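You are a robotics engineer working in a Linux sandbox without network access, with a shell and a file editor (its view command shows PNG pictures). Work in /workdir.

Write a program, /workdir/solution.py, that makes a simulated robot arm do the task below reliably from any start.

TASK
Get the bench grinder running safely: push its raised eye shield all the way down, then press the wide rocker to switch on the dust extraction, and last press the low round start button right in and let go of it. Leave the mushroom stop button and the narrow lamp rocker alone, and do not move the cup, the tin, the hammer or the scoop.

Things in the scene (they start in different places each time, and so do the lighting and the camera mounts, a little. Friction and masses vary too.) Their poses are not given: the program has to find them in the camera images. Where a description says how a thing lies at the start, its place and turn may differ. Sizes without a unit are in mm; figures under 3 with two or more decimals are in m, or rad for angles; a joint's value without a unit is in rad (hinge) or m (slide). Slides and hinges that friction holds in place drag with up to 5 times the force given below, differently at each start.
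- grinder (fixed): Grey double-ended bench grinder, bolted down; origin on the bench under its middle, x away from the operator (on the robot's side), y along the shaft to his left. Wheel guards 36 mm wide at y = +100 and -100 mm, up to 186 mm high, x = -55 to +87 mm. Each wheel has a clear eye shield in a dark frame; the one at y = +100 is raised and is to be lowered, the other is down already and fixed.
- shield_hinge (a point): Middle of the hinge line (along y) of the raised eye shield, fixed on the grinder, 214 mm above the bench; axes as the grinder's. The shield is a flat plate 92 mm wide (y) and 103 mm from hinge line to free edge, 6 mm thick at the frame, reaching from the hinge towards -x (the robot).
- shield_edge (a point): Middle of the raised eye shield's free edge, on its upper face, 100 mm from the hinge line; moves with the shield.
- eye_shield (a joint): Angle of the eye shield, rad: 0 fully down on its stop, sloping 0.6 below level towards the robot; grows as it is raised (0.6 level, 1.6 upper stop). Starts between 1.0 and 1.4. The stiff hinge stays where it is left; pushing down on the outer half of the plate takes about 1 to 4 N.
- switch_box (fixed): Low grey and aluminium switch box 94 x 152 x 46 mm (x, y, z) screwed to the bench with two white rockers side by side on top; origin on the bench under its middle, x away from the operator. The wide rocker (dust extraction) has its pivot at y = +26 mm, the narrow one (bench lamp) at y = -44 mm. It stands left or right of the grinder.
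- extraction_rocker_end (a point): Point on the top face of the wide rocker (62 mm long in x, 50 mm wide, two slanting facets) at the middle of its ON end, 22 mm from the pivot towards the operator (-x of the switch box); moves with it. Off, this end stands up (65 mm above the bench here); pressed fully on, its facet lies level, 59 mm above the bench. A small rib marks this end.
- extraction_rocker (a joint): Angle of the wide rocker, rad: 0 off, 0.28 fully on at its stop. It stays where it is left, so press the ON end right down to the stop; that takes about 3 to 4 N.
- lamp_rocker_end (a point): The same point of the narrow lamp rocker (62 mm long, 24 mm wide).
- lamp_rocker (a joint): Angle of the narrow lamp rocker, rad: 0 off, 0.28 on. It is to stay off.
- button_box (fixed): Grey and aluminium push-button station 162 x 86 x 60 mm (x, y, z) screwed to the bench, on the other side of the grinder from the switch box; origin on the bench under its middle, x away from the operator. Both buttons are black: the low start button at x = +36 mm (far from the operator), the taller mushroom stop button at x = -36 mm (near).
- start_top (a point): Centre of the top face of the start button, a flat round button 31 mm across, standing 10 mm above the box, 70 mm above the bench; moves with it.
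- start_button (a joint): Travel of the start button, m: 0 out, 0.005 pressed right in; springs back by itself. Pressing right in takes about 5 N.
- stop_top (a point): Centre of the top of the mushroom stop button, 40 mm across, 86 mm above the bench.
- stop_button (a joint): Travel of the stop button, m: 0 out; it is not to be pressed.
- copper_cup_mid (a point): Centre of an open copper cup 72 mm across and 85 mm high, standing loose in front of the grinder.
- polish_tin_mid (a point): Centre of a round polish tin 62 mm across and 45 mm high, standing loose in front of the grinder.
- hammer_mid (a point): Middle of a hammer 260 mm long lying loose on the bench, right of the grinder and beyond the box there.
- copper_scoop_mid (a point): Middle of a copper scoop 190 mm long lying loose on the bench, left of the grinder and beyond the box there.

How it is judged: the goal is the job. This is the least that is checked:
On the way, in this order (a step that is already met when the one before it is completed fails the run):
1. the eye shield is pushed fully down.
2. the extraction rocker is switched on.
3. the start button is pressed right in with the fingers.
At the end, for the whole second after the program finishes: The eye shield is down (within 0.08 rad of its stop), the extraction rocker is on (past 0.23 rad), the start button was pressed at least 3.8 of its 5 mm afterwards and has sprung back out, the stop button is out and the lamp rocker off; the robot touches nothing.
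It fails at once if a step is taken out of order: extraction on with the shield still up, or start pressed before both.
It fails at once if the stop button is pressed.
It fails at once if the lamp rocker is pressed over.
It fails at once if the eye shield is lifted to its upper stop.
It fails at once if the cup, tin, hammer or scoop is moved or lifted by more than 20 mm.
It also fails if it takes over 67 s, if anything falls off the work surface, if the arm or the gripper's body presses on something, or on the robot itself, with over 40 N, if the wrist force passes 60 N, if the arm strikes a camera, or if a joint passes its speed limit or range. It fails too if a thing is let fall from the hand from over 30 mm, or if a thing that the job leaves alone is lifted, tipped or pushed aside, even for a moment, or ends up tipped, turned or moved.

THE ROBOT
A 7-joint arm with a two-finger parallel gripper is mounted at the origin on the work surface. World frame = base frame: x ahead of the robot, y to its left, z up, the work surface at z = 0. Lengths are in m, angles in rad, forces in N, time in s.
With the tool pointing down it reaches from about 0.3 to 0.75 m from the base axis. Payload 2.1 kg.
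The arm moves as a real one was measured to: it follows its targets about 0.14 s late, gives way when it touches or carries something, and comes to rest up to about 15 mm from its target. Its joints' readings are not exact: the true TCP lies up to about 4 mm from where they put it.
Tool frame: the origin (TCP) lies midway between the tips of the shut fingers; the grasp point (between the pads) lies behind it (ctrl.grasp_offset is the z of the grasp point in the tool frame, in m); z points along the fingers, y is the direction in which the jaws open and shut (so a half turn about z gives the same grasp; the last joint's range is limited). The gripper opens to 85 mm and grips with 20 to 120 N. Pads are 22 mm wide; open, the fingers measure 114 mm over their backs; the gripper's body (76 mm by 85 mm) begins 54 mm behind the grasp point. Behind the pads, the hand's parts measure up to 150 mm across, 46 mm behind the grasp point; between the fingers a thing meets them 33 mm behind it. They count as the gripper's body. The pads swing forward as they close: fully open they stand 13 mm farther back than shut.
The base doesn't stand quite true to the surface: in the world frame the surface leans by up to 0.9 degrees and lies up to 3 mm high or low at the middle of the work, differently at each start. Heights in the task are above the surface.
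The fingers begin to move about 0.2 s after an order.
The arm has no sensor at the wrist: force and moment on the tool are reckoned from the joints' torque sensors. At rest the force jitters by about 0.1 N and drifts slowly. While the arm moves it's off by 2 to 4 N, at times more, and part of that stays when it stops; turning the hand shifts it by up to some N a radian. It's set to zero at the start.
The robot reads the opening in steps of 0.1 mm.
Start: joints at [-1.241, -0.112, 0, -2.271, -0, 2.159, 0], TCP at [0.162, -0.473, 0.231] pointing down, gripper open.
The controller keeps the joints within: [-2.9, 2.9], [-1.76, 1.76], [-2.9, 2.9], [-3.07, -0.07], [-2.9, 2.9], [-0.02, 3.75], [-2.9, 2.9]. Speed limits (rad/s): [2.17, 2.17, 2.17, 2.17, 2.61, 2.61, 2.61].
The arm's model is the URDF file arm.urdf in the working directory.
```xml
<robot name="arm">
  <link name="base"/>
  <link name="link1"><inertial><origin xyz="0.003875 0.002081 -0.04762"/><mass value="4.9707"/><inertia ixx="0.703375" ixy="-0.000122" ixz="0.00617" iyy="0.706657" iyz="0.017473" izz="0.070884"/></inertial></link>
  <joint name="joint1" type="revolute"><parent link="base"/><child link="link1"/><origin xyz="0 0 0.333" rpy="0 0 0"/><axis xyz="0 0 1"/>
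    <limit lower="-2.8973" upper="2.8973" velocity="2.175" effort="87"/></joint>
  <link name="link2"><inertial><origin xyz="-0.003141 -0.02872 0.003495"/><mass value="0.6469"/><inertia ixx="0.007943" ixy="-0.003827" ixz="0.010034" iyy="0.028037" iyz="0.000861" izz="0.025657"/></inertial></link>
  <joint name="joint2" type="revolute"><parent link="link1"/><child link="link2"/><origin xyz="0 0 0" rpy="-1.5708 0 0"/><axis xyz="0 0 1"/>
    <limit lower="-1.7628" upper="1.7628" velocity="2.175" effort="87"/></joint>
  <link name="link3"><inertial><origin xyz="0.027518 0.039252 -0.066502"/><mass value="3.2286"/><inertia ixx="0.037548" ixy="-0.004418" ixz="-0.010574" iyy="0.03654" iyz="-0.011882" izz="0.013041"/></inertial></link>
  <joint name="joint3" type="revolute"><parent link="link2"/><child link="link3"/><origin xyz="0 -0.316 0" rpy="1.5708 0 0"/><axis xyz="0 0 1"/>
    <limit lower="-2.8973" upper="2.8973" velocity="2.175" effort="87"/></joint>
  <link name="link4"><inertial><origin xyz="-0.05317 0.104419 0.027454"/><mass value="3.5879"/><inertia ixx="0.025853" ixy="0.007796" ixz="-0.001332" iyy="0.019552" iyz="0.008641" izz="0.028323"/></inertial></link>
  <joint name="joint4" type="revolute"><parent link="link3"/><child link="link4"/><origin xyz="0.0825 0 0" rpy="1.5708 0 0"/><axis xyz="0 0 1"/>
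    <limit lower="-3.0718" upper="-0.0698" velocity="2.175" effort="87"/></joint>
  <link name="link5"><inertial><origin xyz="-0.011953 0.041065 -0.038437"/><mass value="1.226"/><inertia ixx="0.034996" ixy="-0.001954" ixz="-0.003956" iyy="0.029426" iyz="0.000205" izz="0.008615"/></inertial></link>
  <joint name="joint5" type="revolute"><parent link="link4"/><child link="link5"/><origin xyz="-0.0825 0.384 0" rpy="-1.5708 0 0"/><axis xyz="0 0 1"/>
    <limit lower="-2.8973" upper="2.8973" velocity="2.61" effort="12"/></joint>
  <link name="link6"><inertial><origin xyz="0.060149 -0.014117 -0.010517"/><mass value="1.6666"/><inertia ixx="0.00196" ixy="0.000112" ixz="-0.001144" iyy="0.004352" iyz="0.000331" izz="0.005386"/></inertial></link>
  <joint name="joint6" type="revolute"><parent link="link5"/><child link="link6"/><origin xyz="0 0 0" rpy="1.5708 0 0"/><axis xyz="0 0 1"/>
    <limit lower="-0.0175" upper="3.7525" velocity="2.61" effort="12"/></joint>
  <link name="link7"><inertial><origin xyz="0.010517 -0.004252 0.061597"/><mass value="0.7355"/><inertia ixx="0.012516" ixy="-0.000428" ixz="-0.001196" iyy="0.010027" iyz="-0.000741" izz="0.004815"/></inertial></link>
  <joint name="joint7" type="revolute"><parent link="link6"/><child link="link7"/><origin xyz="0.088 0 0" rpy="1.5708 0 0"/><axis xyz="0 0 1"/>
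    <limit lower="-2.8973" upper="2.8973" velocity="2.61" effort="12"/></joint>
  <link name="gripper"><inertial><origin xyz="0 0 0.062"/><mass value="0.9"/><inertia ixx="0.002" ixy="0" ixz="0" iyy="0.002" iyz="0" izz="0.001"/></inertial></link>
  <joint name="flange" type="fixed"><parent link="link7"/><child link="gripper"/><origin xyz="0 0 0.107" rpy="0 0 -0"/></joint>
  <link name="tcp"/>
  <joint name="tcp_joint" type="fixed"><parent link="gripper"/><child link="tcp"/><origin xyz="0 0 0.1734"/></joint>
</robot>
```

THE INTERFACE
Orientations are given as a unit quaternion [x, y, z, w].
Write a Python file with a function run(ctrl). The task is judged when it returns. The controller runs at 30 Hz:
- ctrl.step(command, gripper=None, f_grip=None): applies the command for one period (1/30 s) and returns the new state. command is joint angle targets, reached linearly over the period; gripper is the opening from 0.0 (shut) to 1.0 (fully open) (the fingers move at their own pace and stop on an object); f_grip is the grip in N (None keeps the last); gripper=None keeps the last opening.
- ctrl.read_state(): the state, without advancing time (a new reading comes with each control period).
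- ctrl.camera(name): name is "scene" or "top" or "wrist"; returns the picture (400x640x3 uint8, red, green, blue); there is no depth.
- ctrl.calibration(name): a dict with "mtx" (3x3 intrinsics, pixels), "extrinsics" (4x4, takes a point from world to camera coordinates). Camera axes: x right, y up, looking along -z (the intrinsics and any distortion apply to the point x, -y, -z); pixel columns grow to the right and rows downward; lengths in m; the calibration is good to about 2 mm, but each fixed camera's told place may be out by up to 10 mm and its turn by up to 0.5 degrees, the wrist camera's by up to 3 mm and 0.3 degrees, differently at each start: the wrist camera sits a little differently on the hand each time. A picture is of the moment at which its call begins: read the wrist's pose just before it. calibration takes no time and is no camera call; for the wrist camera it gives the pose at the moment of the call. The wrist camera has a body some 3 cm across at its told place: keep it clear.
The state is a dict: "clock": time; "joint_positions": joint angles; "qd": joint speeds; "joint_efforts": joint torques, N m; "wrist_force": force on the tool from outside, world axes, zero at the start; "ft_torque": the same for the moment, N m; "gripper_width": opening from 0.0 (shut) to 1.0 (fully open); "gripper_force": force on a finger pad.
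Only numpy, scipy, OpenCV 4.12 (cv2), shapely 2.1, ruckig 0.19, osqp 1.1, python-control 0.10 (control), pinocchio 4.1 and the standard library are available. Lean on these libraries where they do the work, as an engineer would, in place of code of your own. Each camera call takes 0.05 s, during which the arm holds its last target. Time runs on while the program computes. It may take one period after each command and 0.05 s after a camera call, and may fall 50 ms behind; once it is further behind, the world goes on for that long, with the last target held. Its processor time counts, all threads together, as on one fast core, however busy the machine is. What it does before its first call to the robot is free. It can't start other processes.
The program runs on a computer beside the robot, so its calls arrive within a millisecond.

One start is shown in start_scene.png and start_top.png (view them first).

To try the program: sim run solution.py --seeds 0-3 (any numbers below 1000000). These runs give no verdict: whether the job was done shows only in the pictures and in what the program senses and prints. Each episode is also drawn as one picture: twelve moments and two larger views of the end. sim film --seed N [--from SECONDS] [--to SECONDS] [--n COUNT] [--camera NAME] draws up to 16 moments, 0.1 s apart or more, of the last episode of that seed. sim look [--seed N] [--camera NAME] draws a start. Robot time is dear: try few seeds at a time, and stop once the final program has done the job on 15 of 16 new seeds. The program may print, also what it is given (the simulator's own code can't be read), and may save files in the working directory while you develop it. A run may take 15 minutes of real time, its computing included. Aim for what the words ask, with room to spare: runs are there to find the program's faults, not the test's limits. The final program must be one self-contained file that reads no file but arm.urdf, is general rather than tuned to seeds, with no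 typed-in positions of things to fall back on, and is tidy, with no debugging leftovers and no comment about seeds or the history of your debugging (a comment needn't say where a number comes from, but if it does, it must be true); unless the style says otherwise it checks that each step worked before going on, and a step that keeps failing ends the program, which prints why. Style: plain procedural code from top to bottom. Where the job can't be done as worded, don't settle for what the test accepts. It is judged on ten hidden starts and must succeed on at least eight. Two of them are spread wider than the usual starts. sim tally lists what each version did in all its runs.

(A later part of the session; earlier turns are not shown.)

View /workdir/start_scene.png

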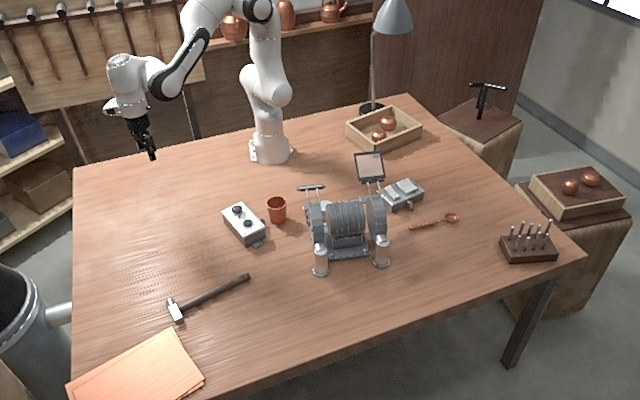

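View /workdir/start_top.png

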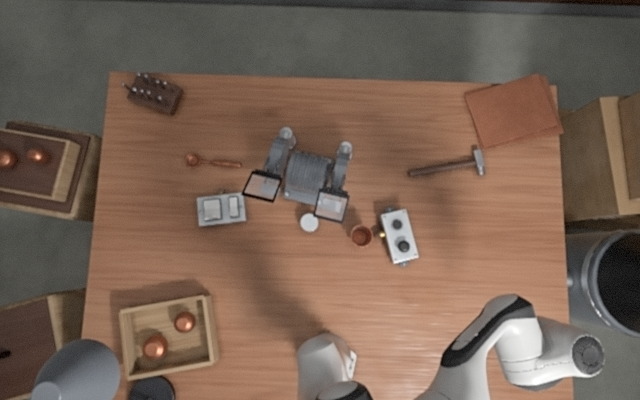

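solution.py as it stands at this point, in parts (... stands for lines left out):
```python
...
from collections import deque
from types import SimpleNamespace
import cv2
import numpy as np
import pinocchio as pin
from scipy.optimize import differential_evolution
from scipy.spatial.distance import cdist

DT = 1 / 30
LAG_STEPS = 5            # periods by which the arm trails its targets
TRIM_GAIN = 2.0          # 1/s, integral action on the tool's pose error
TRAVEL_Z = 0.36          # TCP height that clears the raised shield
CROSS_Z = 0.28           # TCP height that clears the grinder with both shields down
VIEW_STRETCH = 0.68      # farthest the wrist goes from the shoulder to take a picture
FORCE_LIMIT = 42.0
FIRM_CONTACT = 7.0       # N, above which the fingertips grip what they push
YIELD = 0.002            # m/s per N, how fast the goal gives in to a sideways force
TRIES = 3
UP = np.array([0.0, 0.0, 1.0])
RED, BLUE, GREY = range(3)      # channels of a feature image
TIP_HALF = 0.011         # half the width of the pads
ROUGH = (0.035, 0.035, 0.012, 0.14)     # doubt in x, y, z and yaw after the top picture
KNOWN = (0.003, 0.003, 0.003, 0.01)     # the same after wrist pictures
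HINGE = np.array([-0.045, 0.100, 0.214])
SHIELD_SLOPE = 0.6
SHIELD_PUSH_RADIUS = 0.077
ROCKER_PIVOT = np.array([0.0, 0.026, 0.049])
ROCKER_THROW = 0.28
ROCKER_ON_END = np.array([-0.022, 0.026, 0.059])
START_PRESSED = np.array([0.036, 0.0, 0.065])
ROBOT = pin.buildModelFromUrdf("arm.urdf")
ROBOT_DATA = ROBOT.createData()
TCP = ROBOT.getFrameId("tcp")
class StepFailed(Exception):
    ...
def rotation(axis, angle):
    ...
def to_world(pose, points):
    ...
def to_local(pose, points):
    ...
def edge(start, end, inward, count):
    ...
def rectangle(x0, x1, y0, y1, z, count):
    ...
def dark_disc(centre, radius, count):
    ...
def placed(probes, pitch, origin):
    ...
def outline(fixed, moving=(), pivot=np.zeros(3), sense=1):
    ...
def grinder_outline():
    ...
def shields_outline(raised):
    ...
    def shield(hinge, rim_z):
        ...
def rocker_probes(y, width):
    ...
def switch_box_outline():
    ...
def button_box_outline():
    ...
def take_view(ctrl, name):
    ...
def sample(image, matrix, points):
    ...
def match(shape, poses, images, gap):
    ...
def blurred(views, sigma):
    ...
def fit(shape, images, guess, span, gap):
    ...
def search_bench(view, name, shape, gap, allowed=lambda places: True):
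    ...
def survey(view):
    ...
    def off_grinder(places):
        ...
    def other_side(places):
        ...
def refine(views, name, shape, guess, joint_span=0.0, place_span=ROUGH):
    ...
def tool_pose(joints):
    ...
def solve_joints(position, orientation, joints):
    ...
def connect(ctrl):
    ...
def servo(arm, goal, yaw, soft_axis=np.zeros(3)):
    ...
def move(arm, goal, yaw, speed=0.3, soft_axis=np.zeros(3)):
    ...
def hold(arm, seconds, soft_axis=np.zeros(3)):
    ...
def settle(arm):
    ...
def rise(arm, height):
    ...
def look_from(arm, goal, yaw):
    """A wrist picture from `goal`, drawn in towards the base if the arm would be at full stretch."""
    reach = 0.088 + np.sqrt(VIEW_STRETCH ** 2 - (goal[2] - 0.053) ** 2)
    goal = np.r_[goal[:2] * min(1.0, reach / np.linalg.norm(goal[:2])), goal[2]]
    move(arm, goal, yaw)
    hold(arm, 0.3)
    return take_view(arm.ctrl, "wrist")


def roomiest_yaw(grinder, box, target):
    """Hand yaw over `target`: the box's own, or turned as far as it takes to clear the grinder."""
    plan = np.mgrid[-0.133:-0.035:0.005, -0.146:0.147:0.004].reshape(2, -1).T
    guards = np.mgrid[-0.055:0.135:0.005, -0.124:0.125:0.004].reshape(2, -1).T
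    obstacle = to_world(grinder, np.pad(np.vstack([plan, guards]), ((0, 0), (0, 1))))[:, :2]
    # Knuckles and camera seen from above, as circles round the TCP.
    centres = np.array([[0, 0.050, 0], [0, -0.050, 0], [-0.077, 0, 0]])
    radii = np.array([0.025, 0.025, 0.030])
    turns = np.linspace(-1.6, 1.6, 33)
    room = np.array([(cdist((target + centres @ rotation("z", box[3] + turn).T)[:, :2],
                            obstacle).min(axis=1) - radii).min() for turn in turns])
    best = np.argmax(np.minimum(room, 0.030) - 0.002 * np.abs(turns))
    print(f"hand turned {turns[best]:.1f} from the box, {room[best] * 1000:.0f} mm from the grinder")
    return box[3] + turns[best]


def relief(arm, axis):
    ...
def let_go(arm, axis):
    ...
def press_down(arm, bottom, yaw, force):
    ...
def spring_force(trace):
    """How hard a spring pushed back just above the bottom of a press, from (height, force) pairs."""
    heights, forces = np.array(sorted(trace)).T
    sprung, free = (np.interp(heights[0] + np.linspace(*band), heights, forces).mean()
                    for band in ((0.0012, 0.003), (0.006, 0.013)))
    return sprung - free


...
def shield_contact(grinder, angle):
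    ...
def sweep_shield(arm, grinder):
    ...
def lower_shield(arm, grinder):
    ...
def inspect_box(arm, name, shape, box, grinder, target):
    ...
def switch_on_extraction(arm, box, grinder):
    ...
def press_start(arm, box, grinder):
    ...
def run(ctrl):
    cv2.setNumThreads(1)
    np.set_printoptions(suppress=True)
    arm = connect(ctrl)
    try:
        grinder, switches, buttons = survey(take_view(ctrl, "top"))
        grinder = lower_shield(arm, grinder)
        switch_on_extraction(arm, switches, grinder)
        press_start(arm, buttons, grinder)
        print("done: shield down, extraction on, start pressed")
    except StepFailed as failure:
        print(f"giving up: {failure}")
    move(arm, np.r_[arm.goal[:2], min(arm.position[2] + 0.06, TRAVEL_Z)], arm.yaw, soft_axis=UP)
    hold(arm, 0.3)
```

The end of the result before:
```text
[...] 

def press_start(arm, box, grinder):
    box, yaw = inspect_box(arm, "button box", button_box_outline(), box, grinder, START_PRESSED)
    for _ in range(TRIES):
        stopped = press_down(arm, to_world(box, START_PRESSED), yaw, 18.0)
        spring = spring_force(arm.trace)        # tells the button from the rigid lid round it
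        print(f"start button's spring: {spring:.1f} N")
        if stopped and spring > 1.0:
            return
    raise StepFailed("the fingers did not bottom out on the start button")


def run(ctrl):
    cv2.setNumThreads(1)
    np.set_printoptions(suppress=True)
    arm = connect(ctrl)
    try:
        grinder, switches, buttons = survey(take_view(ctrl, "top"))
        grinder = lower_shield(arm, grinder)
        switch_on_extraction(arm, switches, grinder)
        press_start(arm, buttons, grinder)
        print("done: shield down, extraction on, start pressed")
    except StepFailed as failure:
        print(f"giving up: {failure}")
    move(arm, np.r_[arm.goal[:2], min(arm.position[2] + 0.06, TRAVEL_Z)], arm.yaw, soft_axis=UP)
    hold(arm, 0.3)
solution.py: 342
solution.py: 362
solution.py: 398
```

```bash
cd /workdir; python - <<'E'
s=open('solution.py').read()
def R(a,b):
    global s
    assert a in s,a
    s=s.replace(a,b)
R("drawn in towards the base if the arm would be at full stretch.","or nearer the base if the arm would be at full stretch.")
R('from the box, {room[best] * 1000:.0f} mm from the grinder")','from the box, clearance {room[best] * 1000:.0f} mm")')
R("How hard a spring pushed back just above","A spring's push just above")
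R('''        print("done: shield''','''        rise(arm, arm.goal[2] + 0.06)
        print("done: shield''')
R('''    move(arm, np.r_[arm.goal[:2], min(arm.position[2] + 0.06, TRAVEL_Z)], arm.yaw, soft_axis=UP)
''','''        move(arm, arm.position, arm.yaw, soft_axis=UP)      # stop pushing on anything
''')
R("FORCE_LIMIT = 42.0\n","FORCE_LIMIT = 42.0       # N, ends any push\n")
open('solution.py','w').write(s)
E
sim run solution.py --seeds 100-103 | tee dev/f1.txt | grep -v roughly
```

```text
seed 100: ran (45.66 s, 0.47 s of it while the program computed)
  peaks (forces smoothed over 0.04 s; joint_speed as a share of its limit): {'wrist_N': 28.43, 'joint_speed': 0.53}
  printed:
    eye shields: at [ 0.6396  0.0372 -0.0028], yaw 0.069, joint 1.261, match 0.39
    shield pushed to 0.010 rad with 24.3 N
    eye shields: at [ 0.6404  0.0367 -0.0051], yaw 0.066, joint 0.013, match 0.37
    switch box: at [ 0.3823  0.267  -0.0017], yaw 0.625, joint 0.000, match 0.52
    hand turned 0.0 from the box, clearance 108 mm
    switch box: at [ 0.3829  0.2667 -0.0022], yaw 0.627, joint 0.000, match 0.49
    pressed with 28.2 N, fingertips [-5.9 -4.4  1.4] mm from the aim
    switch box: at [ 0.3839  0.2649 -0.002 ], yaw 0.628, joint 0.276, match 0.54
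    button box: at [ 0.5472 -0.3424  0.0016], yaw 0.128, joint 0.000, match 0.52
    hand turned 0.0 from the box, clearance 149 mm
    button box: at [ 0.5472 -0.3427 -0.0014], yaw 0.126, joint 0.000, match 0.54
    pressed with 18.6 N, fingertips [-0.4  0.8  0.4] mm from the aim
    start button's spring: 4.1 N
    done: shield down, extraction on, start pressed
seed 101: ran (44.97 s, 0.48 s of it while the program computed)
  peaks (forces smoothed over 0.04 s; joint_speed as a share of its limit): {'wrist_N': 30.4, 'joint_speed': 0.58}
  printed:
    eye shields: at [ 0.5858 -0.0365 -0.0014], yaw -0.166, joint 1.020, match 0.52
    shield pushed to -0.030 rad with 24.2 N
    eye shields: at [ 0.5861 -0.0357  0.0001], yaw -0.165, joint -0.014, match 0.45
    switch box: at [ 0.3417 -0.2933 -0.0037], yaw -0.325, joint 0.000, match 0.57
    hand turned 0.0 from the box, clearance 77 mm
    switch box: at [ 0.3415 -0.2937 -0.004 ], yaw -0.324, joint 0.000, match 0.55
    pressed with 28.8 N, fingertips [-6.2  3.3  0.4] mm from the aim
    switch box: at [ 0.3423 -0.2941 -0.0026], yaw -0.324, joint 0.306, match 0.53
    button box: at [ 0.4227  0.3572 -0.004 ], yaw -0.070, joint 0.000, match 0.53
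    hand turned 0.0 from the box, clearance 152 mm
    button box: at [ 0.4233  0.3571 -0.0044], yaw -0.072, joint 0.000, match 0.55
    pressed with 17.8 N, fingertips [ 0.  -0.2 -0.1] mm from the aim
    start button's spring: 3.7 N
    done: shield down, extraction on, start pressed
seed 102: ran (45.78 s, 0.5 s of it while the program computed)
  peaks (forces smoothed over 0.04 s; joint_speed as a share of its limit): {'wrist_N': 28.58, 'joint_speed': 0.55}
  printed:
    eye shields: at [ 0.5692  0.0839 -0.005 ], yaw -0.151, joint 1.213, match 0.49
    shield pushed to 0.025 rad with 24.1 N
    eye shields: at [ 0.5697  0.0835 -0.0098], yaw -0.152, joint 0.014, match 0.44
    switch box: at [ 0.4415 -0.2379 -0.0106], yaw 0.013, joint 0.000, match 0.52
    hand turned 0.0 from the box, clearance 95 mm
    switch box: at [ 0.4416 -0.2385 -0.0098], yaw 0.007, joint 0.000, match 0.50
    pressed with 28.5 N, fingertips [-6.8  1.3  4.7] mm from the aim
    switch box: at [ 0.4417 -0.2394 -0.0063], yaw 0.006, joint 0.284, match 0.62
    button box: at [ 0.4415  0.3785 -0.0017], yaw -0.167, joint 0.000, match 0.59
    hand turned 0.0 from the box, clearance 51 mm
    button box: at [ 0.4419  0.3782 -0.003 ], yaw -0.167, joint 0.000, match 0.61
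    pressed with 19.1 N, fingertips [-1.9 -1.4  4. ] mm from the aim
    start button's spring: 3.3 N
    done: shield down, extraction on, start pressed
seed 103: ran (44.67 s, 0.48 s of it while the program computed)
  peaks (forces smoothed over 0.04 s; joint_speed as a share of its limit): {'wrist_N': 28.96, 'joint_speed': 0.51}
  printed:
    eye shields: at [ 0.5708 -0.1204 -0.0032], yaw 0.147, joint 1.372, match 0.42
    shield pushed to 0.000 rad with 24.1 N
    eye shields: at [ 0.5693 -0.1181  0.0017], yaw 0.151, joint -0.019, match 0.40
    switch box: at [ 0.44    0.1858 -0.004 ], yaw 0.100, joint 0.000, match 0.49
    hand turned 0.0 from the box, clearance 128 mm
    switch box: at [ 0.4403  0.1854 -0.0044], yaw 0.104, joint 0.000, match 0.47
    pressed with 28.7 N, fingertips [-6.7 -1.9  0.8] mm from the aim
    switch box: at [ 0.4408  0.1844 -0.0036], yaw 0.099, joint 0.287, match 0.50
    button box: at [ 0.411  -0.3847 -0.0021], yaw 0.160, joint 0.000, match 0.53
    hand turned 0.2 from the box, clearance 32 mm
    button box: at [ 0.4109 -0.3853 -0.0036], yaw 0.161, joint 0.000, match 0.54
    pressed with 19.4 N, fingertips [-0.1  0.1  0.2] mm from the aim
    start button's spring: 3.0 N
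    done: shield down, extraction on, start pressed
seed 100 drawn, picture: /workdir/pics/film_15_100.png
seed 101 drawn, picture: /workdir/pics/film_15_101.png
seed 102 drawn, picture: /workdir/pics/film_15_102.png
seed 103 drawn, picture: /workdir/pics/film_15_103.png
4 run
```

View /workdir/pics/film_15_103.png

```bash
cd /workdir; sim run solution.py --seeds 104-109 | tee dev/f2.txt | grep -v -e roughly -e 'joint 0.000'
```

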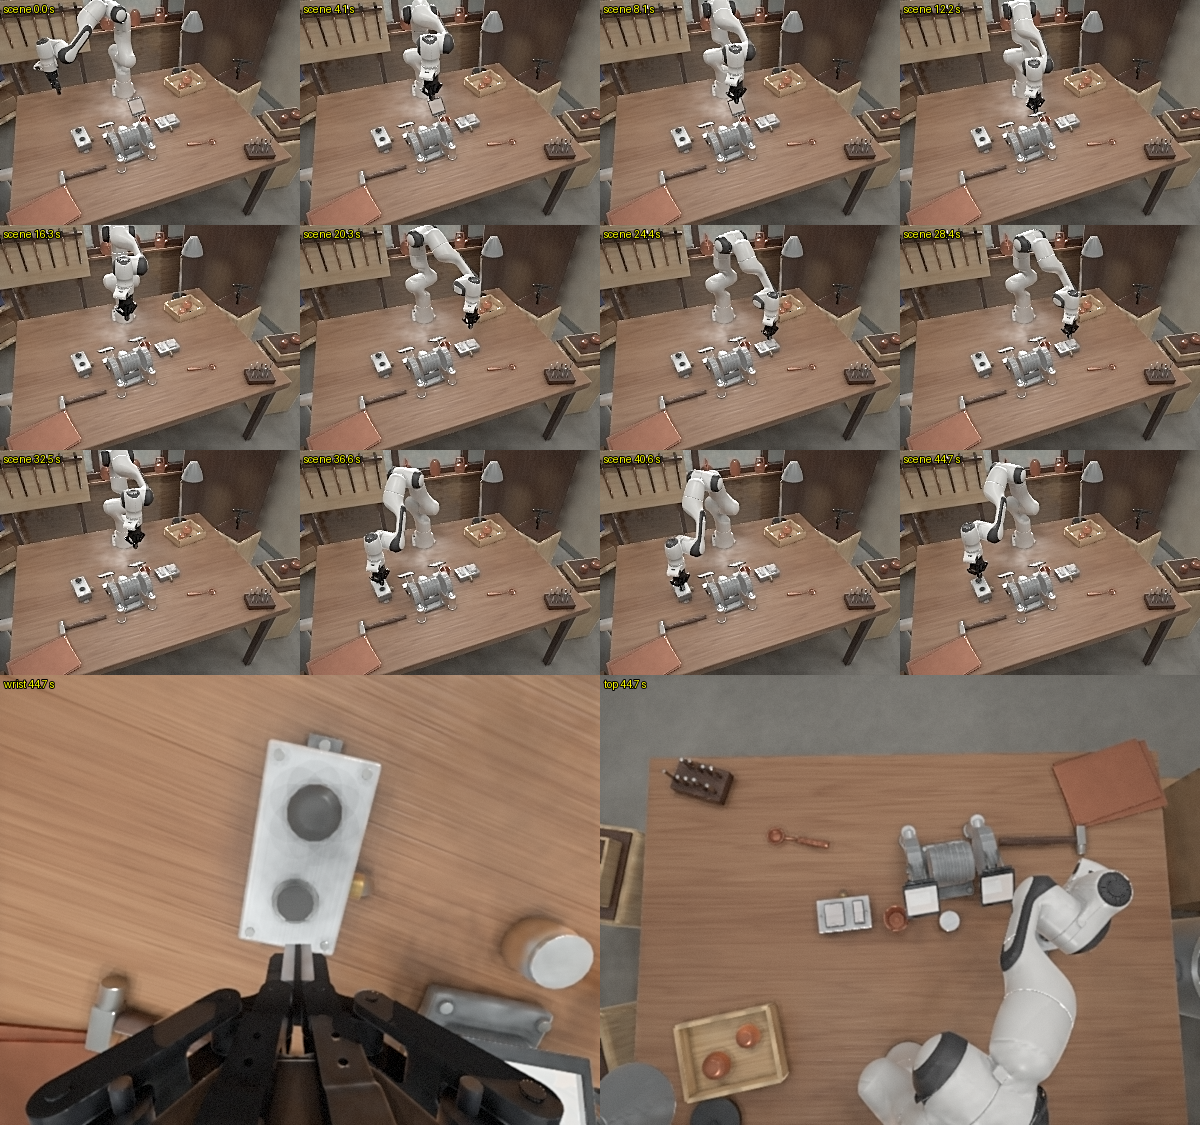

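```text
seed 104: ran (46.63 s, 0.47 s of it while the program computed)
  peaks (forces smoothed over 0.04 s; joint_speed as a share of its limit): {'wrist_N': 30.12, 'joint_speed': 0.7}
  printed:
    eye shields: at [ 0.6868  0.0985 -0.0014], yaw -0.359, joint 1.347, match 0.43
    shield pushed to 0.010 rad with 24.2 N
    eye shields: at [ 0.6876  0.1003 -0.0004], yaw -0.360, joint 0.014, match 0.41
    hand turned 0.0 from the box, clearance 161 mm
    pressed with 28.6 N, fingertips [-4.3  0.2  0.3] mm from the aim
    switch box: at [0.5104 0.4303 0.0015], yaw -0.239, joint 0.240, match 0.50
    hand turned 0.0 from the box, clearance 100 mm
    pressed with 19.8 N, fingertips [ 1.1 -0.4  0.3] mm from the aim
    start button's spring: 3.5 N
    done: shield down, extraction on, start pressed
seed 105: ran (47.25 s, 0.47 s of it while the program computed)
  peaks (forces smoothed over 0.04 s; joint_speed as a share of its limit): {'wrist_N': 30.89, 'joint_speed': 0.67}
  printed:
    eye shields: at [0.6881 0.0314 0.0009], yaw 0.077, joint 1.133, match 0.52
    shield pushed to -0.015 rad with 24.1 N
    eye shields: at [0.6882 0.0336 0.0023], yaw 0.078, joint 0.013, match 0.48
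    hand turned 0.0 from the box, clearance 149 mm
    pressed with 28.2 N, fingertips [-7.1  1.5  1.6] mm from the aim
    switch box: at [ 0.5247 -0.3559  0.0025], yaw 0.109, joint 0.267, match 0.57
    hand turned -0.3 from the box, clearance 31 mm
    pressed with 19.6 N, fingertips [-2.7 -1.  -0.6] mm from the aim
    start button's spring: 3.4 N
    done: shield down, extraction on, start pressed
seed 106: ran (45.01 s, 0.46 s of it while the program computed)
  peaks (forces smoothed over 0.04 s; joint_speed as a share of its limit): {'wrist_N': 27.56, 'joint_speed': 0.53}
  printed:
    eye shields: at [ 0.6405 -0.0275  0.0023], yaw 0.134, joint 0.991, match 0.40
    shield pushed to -0.030 rad with 24.5 N
    eye shields: at [ 0.6384 -0.0252  0.004 ], yaw 0.147, joint -0.041, match 0.36
    hand turned 0.0 from the box, clearance 158 mm
    pressed with 28.3 N, fingertips [-6.2 -1.9  0.2] mm from the aim
    switch box: at [0.4009 0.2625 0.0002], yaw -0.080, joint 0.298, match 0.43
    hand turned 0.0 from the box, clearance 91 mm
    pressed with 18.9 N, fingertips [-0.3  0.3  0.4] mm from the aim
    start button's spring: 4.2 N
    done: shield down, extraction on, start pressed
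seed 107: ran (44.06 s, 0.51 s of it while the program computed)
  peaks (forces smoothed over 0.04 s; joint_speed as a share of its limit): {'wrist_N': 30.9, 'joint_speed': 0.56}
  printed:
    eye shields: at [ 0.6824  0.131  -0.0035], yaw 0.264, joint 1.067, match 0.45
    shield pushed to 0.000 rad with 24.3 N
    eye shields: at [ 0.6827  0.1306 -0.0049], yaw 0.266, joint -0.000, match 0.41
    hand turned 0.0 from the box, clearance 149 mm
    pressed with 28.6 N, fingertips [-6.6 -1.   2.6] mm from the aim
    switch box: at [ 0.493  -0.1715 -0.0017], yaw 0.535, joint 0.290, match 0.62
    hand turned 0.0 from the box, clearance 63 mm
    pressed with 19.2 N, fingertips [-0.6 -0.3  1.8] mm from the aim
    start button's spring: 2.5 N
    done: shield down, extraction on, start pressed
seed 108: ran (44.75 s, 0.47 s of it while the program computed)
  peaks (forces smoothed over 0.04 s; joint_speed as a share of its limit): {'wrist_N': 29.02, 'joint_speed': 0.5}
  printed:
    eye shields: at [ 0.6435 -0.0462  0.0005], yaw -0.326, joint 1.082, match 0.46
    shield pushed to 0.020 rad with 24.3 N
    eye shields: at [ 0.645  -0.0473 -0.0036], yaw -0.337, joint 0.003, match 0.41
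    hand turned 0.0 from the box, clearance 135 mm
    pressed with 30.8 N, fingertips [-6.6  1.5  3.7] mm from the aim
    switch box: at [ 0.3513 -0.2839 -0.0031], yaw 0.057, joint 0.290, match 0.55
    hand turned 0.0 from the box, clearance 68 mm
    pressed with 19.3 N, fingertips [-0.1 -0.   2.6] mm from the aim
    start button's spring: 3.8 N
    done: shield down, extraction on, start pressed
seed 109: ran (46.23 s, 0.48 s of it while the program computed)
  peaks (forces smoothed over 0.04 s; joint_speed as a share of its limit): {'wrist_N': 26.9, 'joint_speed': 0.63}
  printed:
    eye shields: at [0.6353 0.137  0.0039], yaw -0.078, joint 1.070, match 0.53
    shield pushed to -0.070 rad with 24.1 N
    eye shields: at [ 0.6348  0.1392 -0.0001], yaw -0.067, joint -0.010, match 0.42
    hand turned 0.0 from the box, clearance 76 mm
    pressed with 27.5 N, fingertips [-5.5 -1.9 -0.4] mm from the aim
    switch box: at [ 0.4497  0.3675 -0.0015], yaw 0.018, joint 0.284, match 0.49
    hand turned 0.0 from the box, clearance 92 mm
    pressed with 19.3 N, fingertips [ 0.2  0.  -1.8] mm from the aim
    start button's spring: 4.9 N
    done: shield down, extraction on, start pressed
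seed 104 drawn, picture: /workdir/pics/film_21_104.png
seed 105 drawn, picture: /workdir/pics/film_21_105.png
seed 106 drawn, picture: /workdir/pics/film_21_106.png
seed 107 drawn, picture: /workdir/pics/film_21_107.png
seed 108 drawn, picture: /workdir/pics/film_21_108.png
seed 109 drawn, picture: /workdir/pics/film_21_109.png
6 run
```

```bash
cd /workdir; f=$(sim film --seed 104 --from 24 --to 32 --n 9 --camera wrist | awk '{print $NF}'); cp $f dev/m.png; sim run solution.py --seeds 110-115 | tee dev/f3.txt | grep -v -e roughly -e 'box.*joint 0.000'; sim tally
python - <<'E'
import cv2,glob,numpy as np
T=[]
for s in range(100,116):
    im=cv2.imread(glob.glob(f'pics/film_*_{s}.png')[0])
    T.append(cv2.resize(np.hstack([im[75:205,35:255],im[525:655,935:1155]]),None,fx=2,fy=2,interpolation=cv2.INTER_CUBIC))
cv2.imwrite('dev/n.png',np.vstack([np.hstack(T[i:i+2]) for i in range(0,16,2)]))
E
```

View /workdir/dev/m.png

View /workdir/dev/n.png

```text
seed 110: ran (46.93 s, 0.47 s of it while the program computed)
  peaks (forces smoothed over 0.04 s; joint_speed as a share of its limit): {'wrist_N': 31.54, 'joint_speed': 0.52}
  printed:
    eye shields: at [0.6902 0.1506 0.0035], yaw 0.341, joint 1.243, match 0.51
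    shield pushed to -0.020 rad with 24.3 N
    eye shields: at [ 0.6903  0.1515 -0.0013], yaw 0.341, joint 0.002, match 0.46
    hand turned 0.0 from the box, clearance 180 mm
    pressed with 28.1 N, fingertips [-5.3 -4.2 -1.4] mm from the aim
    switch box: at [0.3472 0.3762 0.0005], yaw 0.505, joint 0.301, match 0.52
    hand turned 0.0 from the box, clearance 118 mm
    pressed with 19.3 N, fingertips [-0.3  0.2 -0.8] mm from the aim
    start button's spring: 3.5 N
    done: shield down, extraction on, start pressed
seed 111: ran (45.68 s, 0.47 s of it while the program computed)
  peaks (forces smoothed over 0.04 s; joint_speed as a share of its limit): {'wrist_N': 27.81, 'joint_speed': 0.58}
  printed:
    eye shields: at [ 0.692  -0.0998  0.0002], yaw 0.203, joint 1.165, match 0.41
    shield pushed to 0.015 rad with 24.4 N
    eye shields: at [ 0.6911 -0.099   0.0075], yaw 0.210, joint -0.007, match 0.44
    hand turned 0.0 from the box, clearance 115 mm
    pressed with 27.9 N, fingertips [-6.5 -3.2  0.1] mm from the aim
    switch box: at [0.522  0.1875 0.0013], yaw 0.505, joint 0.287, match 0.51
    hand turned 0.0 from the box, clearance 55 mm
    pressed with 18.9 N, fingertips [-1.2  0.7 -0.6] mm from the aim
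    start button's spring: 3.4 N
    done: shield down, extraction on, start pressed
seed 112: ran (47.63 s, 0.44 s of it while the program computed)
  peaks (forces smoothed over 0.04 s; joint_speed as a share of its limit): {'wrist_N': 29.77, 'joint_speed': 0.53}
  printed:
    eye shields: at [ 0.6814 -0.0061 -0.0001], yaw -0.158, joint 1.319, match 0.50
    shield pushed to -0.055 rad with 24.4 N
    eye shields: at [ 0.6812 -0.0035  0.0042], yaw -0.153, joint -0.026, match 0.46
    hand turned 0.0 from the box, clearance 114 mm
    pressed with 28.3 N, fingertips [-6.3 -1.7 -0.9] mm from the aim
    switch box: at [ 0.4715  0.2354 -0.0019], yaw -0.106, joint 0.294, match 0.55
    hand turned 0.0 from the box, clearance 123 mm
    pressed with 18.1 N, fingertips [-0.3  0.1 -1.6] mm from the aim
    start button's spring: 1.3 N
    done: shield down, extraction on, start pressed
seed 113: ran (44.97 s, 0.52 s of it while the program computed)
  peaks (forces smoothed over 0.04 s; joint_speed as a share of its limit): {'wrist_N': 29.25, 'joint_speed': 0.51}
  printed:
    eye shields: at [0.594  0.0404 0.0033], yaw 0.237, joint 1.092, match 0.50
    shield pushed to -0.055 rad with 24.0 N
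    eye shields: at [ 0.5951  0.0423 -0.0032], yaw 0.231, joint 0.043, match 0.47
    hand turned 0.0 from the box, clearance 42 mm
    pressed with 28.9 N, fingertips [-6.9  1.8  1.1] mm from the aim
    switch box: at [ 0.4504 -0.229   0.0032], yaw -0.089, joint 0.281, match 0.57
    hand turned 0.0 from the box, clearance 171 mm
    pressed with 19.7 N, fingertips [-2.  -1.9 -0.7] mm from the aim
    start button's spring: 4.5 N
    done: shield down, extraction on, start pressed
seed 114: ran (44.69 s, 0.44 s of it while the program computed)
  peaks (forces smoothed over 0.04 s; joint_speed as a share of its limit): {'wrist_N': 27.81, 'joint_speed': 0.58}
  printed:
    eye shields: at [ 0.558  -0.0038 -0.0031], yaw 0.090, joint 1.019, match 0.53
    shield pushed to 0.005 rad with 24.0 N
    eye shields: at [ 0.5565 -0.002  -0.0052], yaw 0.109, joint -0.023, match 0.44
    hand turned 0.0 from the box, clearance 184 mm
    pressed with 28.1 N, fingertips [-4.2 -1.1  1.9] mm from the aim
    switch box: at [ 0.3629  0.349  -0.0071], yaw 0.007, joint 0.289, match 0.48
    hand turned 0.0 from the box, clearance 72 mm
    pressed with 18.3 N, fingertips [-0.5  0.5  1.2] mm from the aim
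    start button's spring: 4.0 N
    done: shield down, extraction on, start pressed
seed 115: ran (43.54 s, 0.46 s of it while the program computed)
  peaks (forces smoothed over 0.04 s; joint_speed as a share of its limit): {'wrist_N': 29.73, 'joint_speed': 0.56}
  printed:
    eye shields: at [ 0.618  -0.033  -0.0055], yaw 0.011, joint 1.080, match 0.52
    shield pushed to 0.010 rad with 24.6 N
    eye shields: at [ 0.6187 -0.0333 -0.0084], yaw 0.009, joint 0.022, match 0.47
    hand turned 0.0 from the box, clearance 133 mm
    pressed with 27.9 N, fingertips [-6.9  2.2  4.4] mm from the aim
    switch box: at [ 0.343  -0.3109 -0.0034], yaw -0.221, joint 0.269, match 0.59
    hand turned 0.0 from the box, clearance 83 mm
    pressed with 19.8 N, fingertips [-1.  -0.5  4.1] mm from the aim
    start button's spring: 3.9 N
    done: shield down, extraction on, start pressed
seed 110 drawn, picture: /workdir/pics/film_27_110.png
seed 111 drawn, picture: /workdir/pics/film_27_111.png
seed 112 drawn, picture: /workdir/pics/film_27_112.png
seed 113 drawn, picture: /workdir/pics/film_27_113.png
seed 114 drawn, picture: /workdir/pics/film_27_114.png
seed 115 drawn, picture: /workdir/pics/film_27_115.png
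6 run
version 1, dev/p0.py: 1 runs, on seeds 0; peak wrist force 0 N, highest fall 0 mm, largest shift of a thing to be left alone 0 mm
version 2, dev/p1.py: 1 runs, on seeds 2; peak wrist force 4 N, highest fall 0 mm, largest shift of a thing to be left alone 0 mm
version 3, dev/logged.py: 2 runs, on seeds 2-3; peak wrist force 31 N, highest fall 0 mm, largest shift of a thing to be left alone 0 mm
version 4, dev/logged.py: 4 runs, on seeds 12,18,22,24; peak wrist force 26 N, highest fall 0 mm, largest shift of a thing to be left alone 0 mm
version 5, dev/logged.py: 3 runs, on seeds 18,33,41; peak wrist force 25 N, highest fall 0 mm, largest shift of a thing to be left alone 0 mm
version 6, solution.py as it stands: 16 runs, on seeds 100-115; peak wrist force 32 N, highest fall 0 mm, largest shift of a thing to be left alone 0 mm
```

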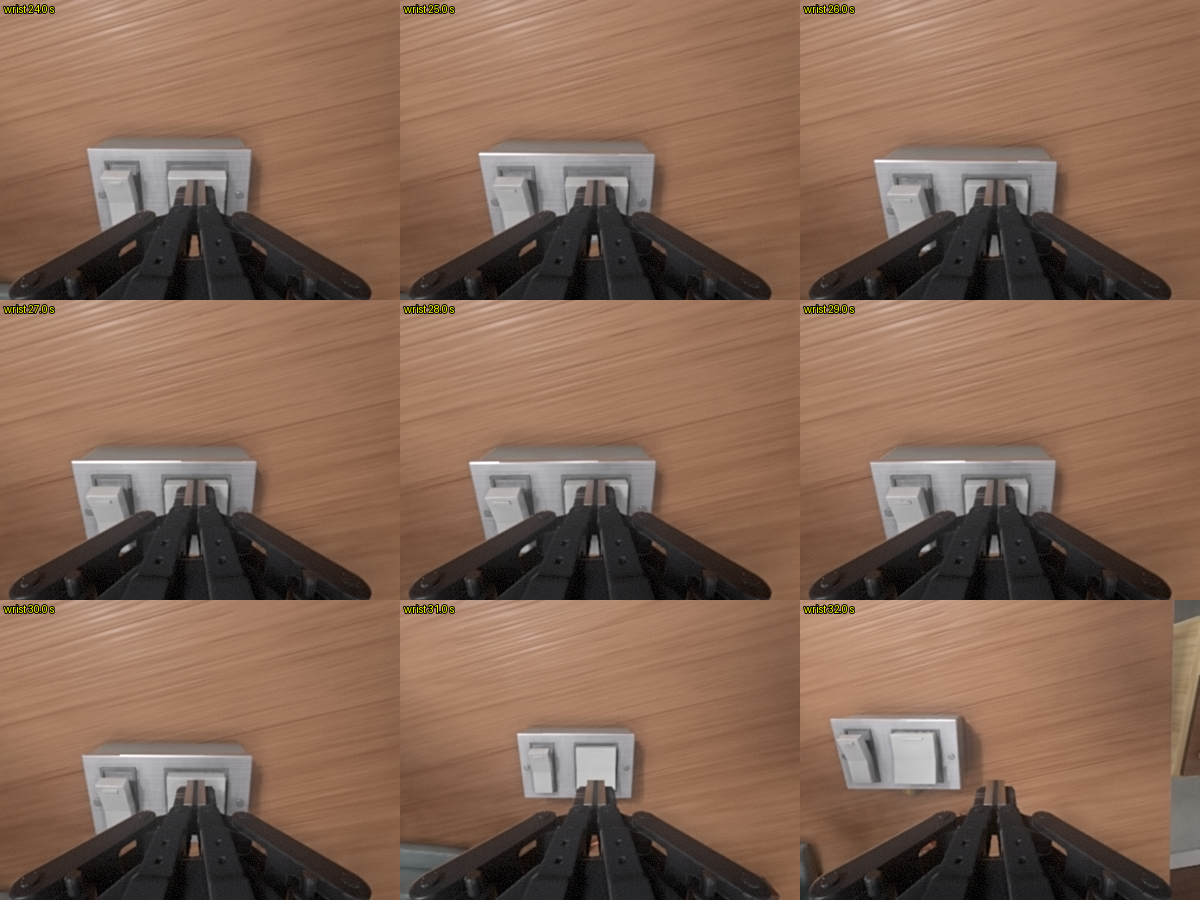

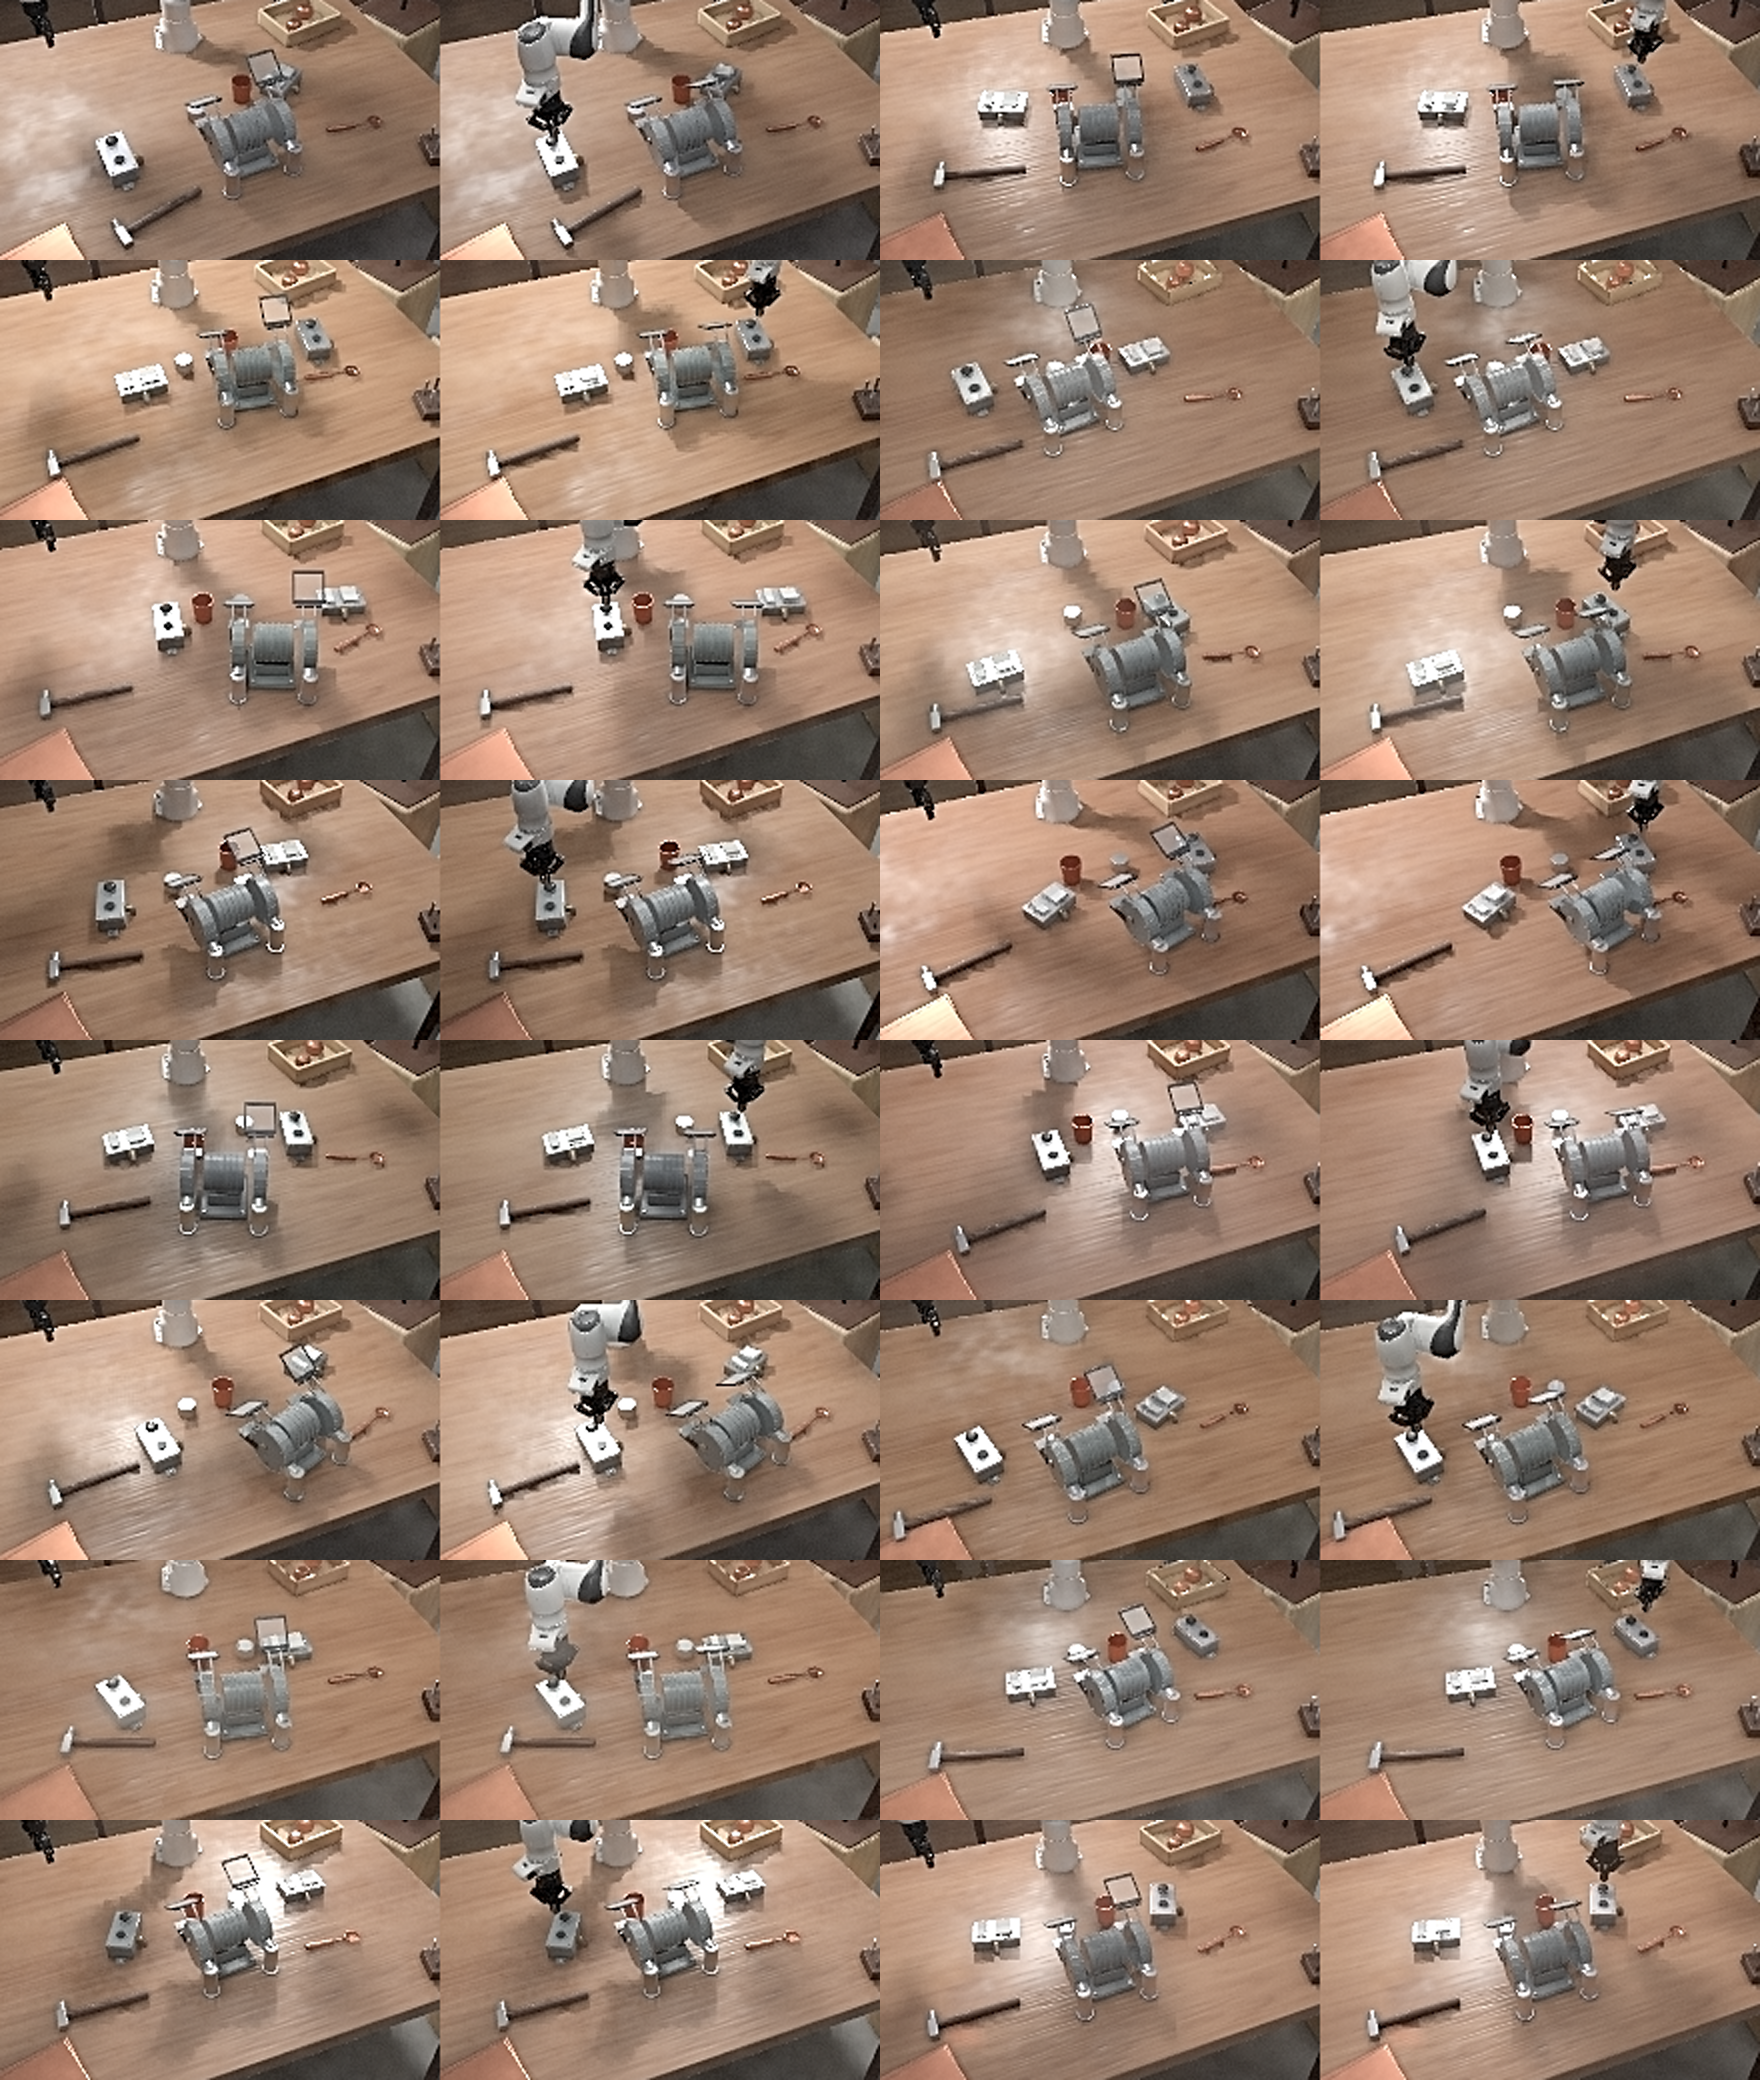

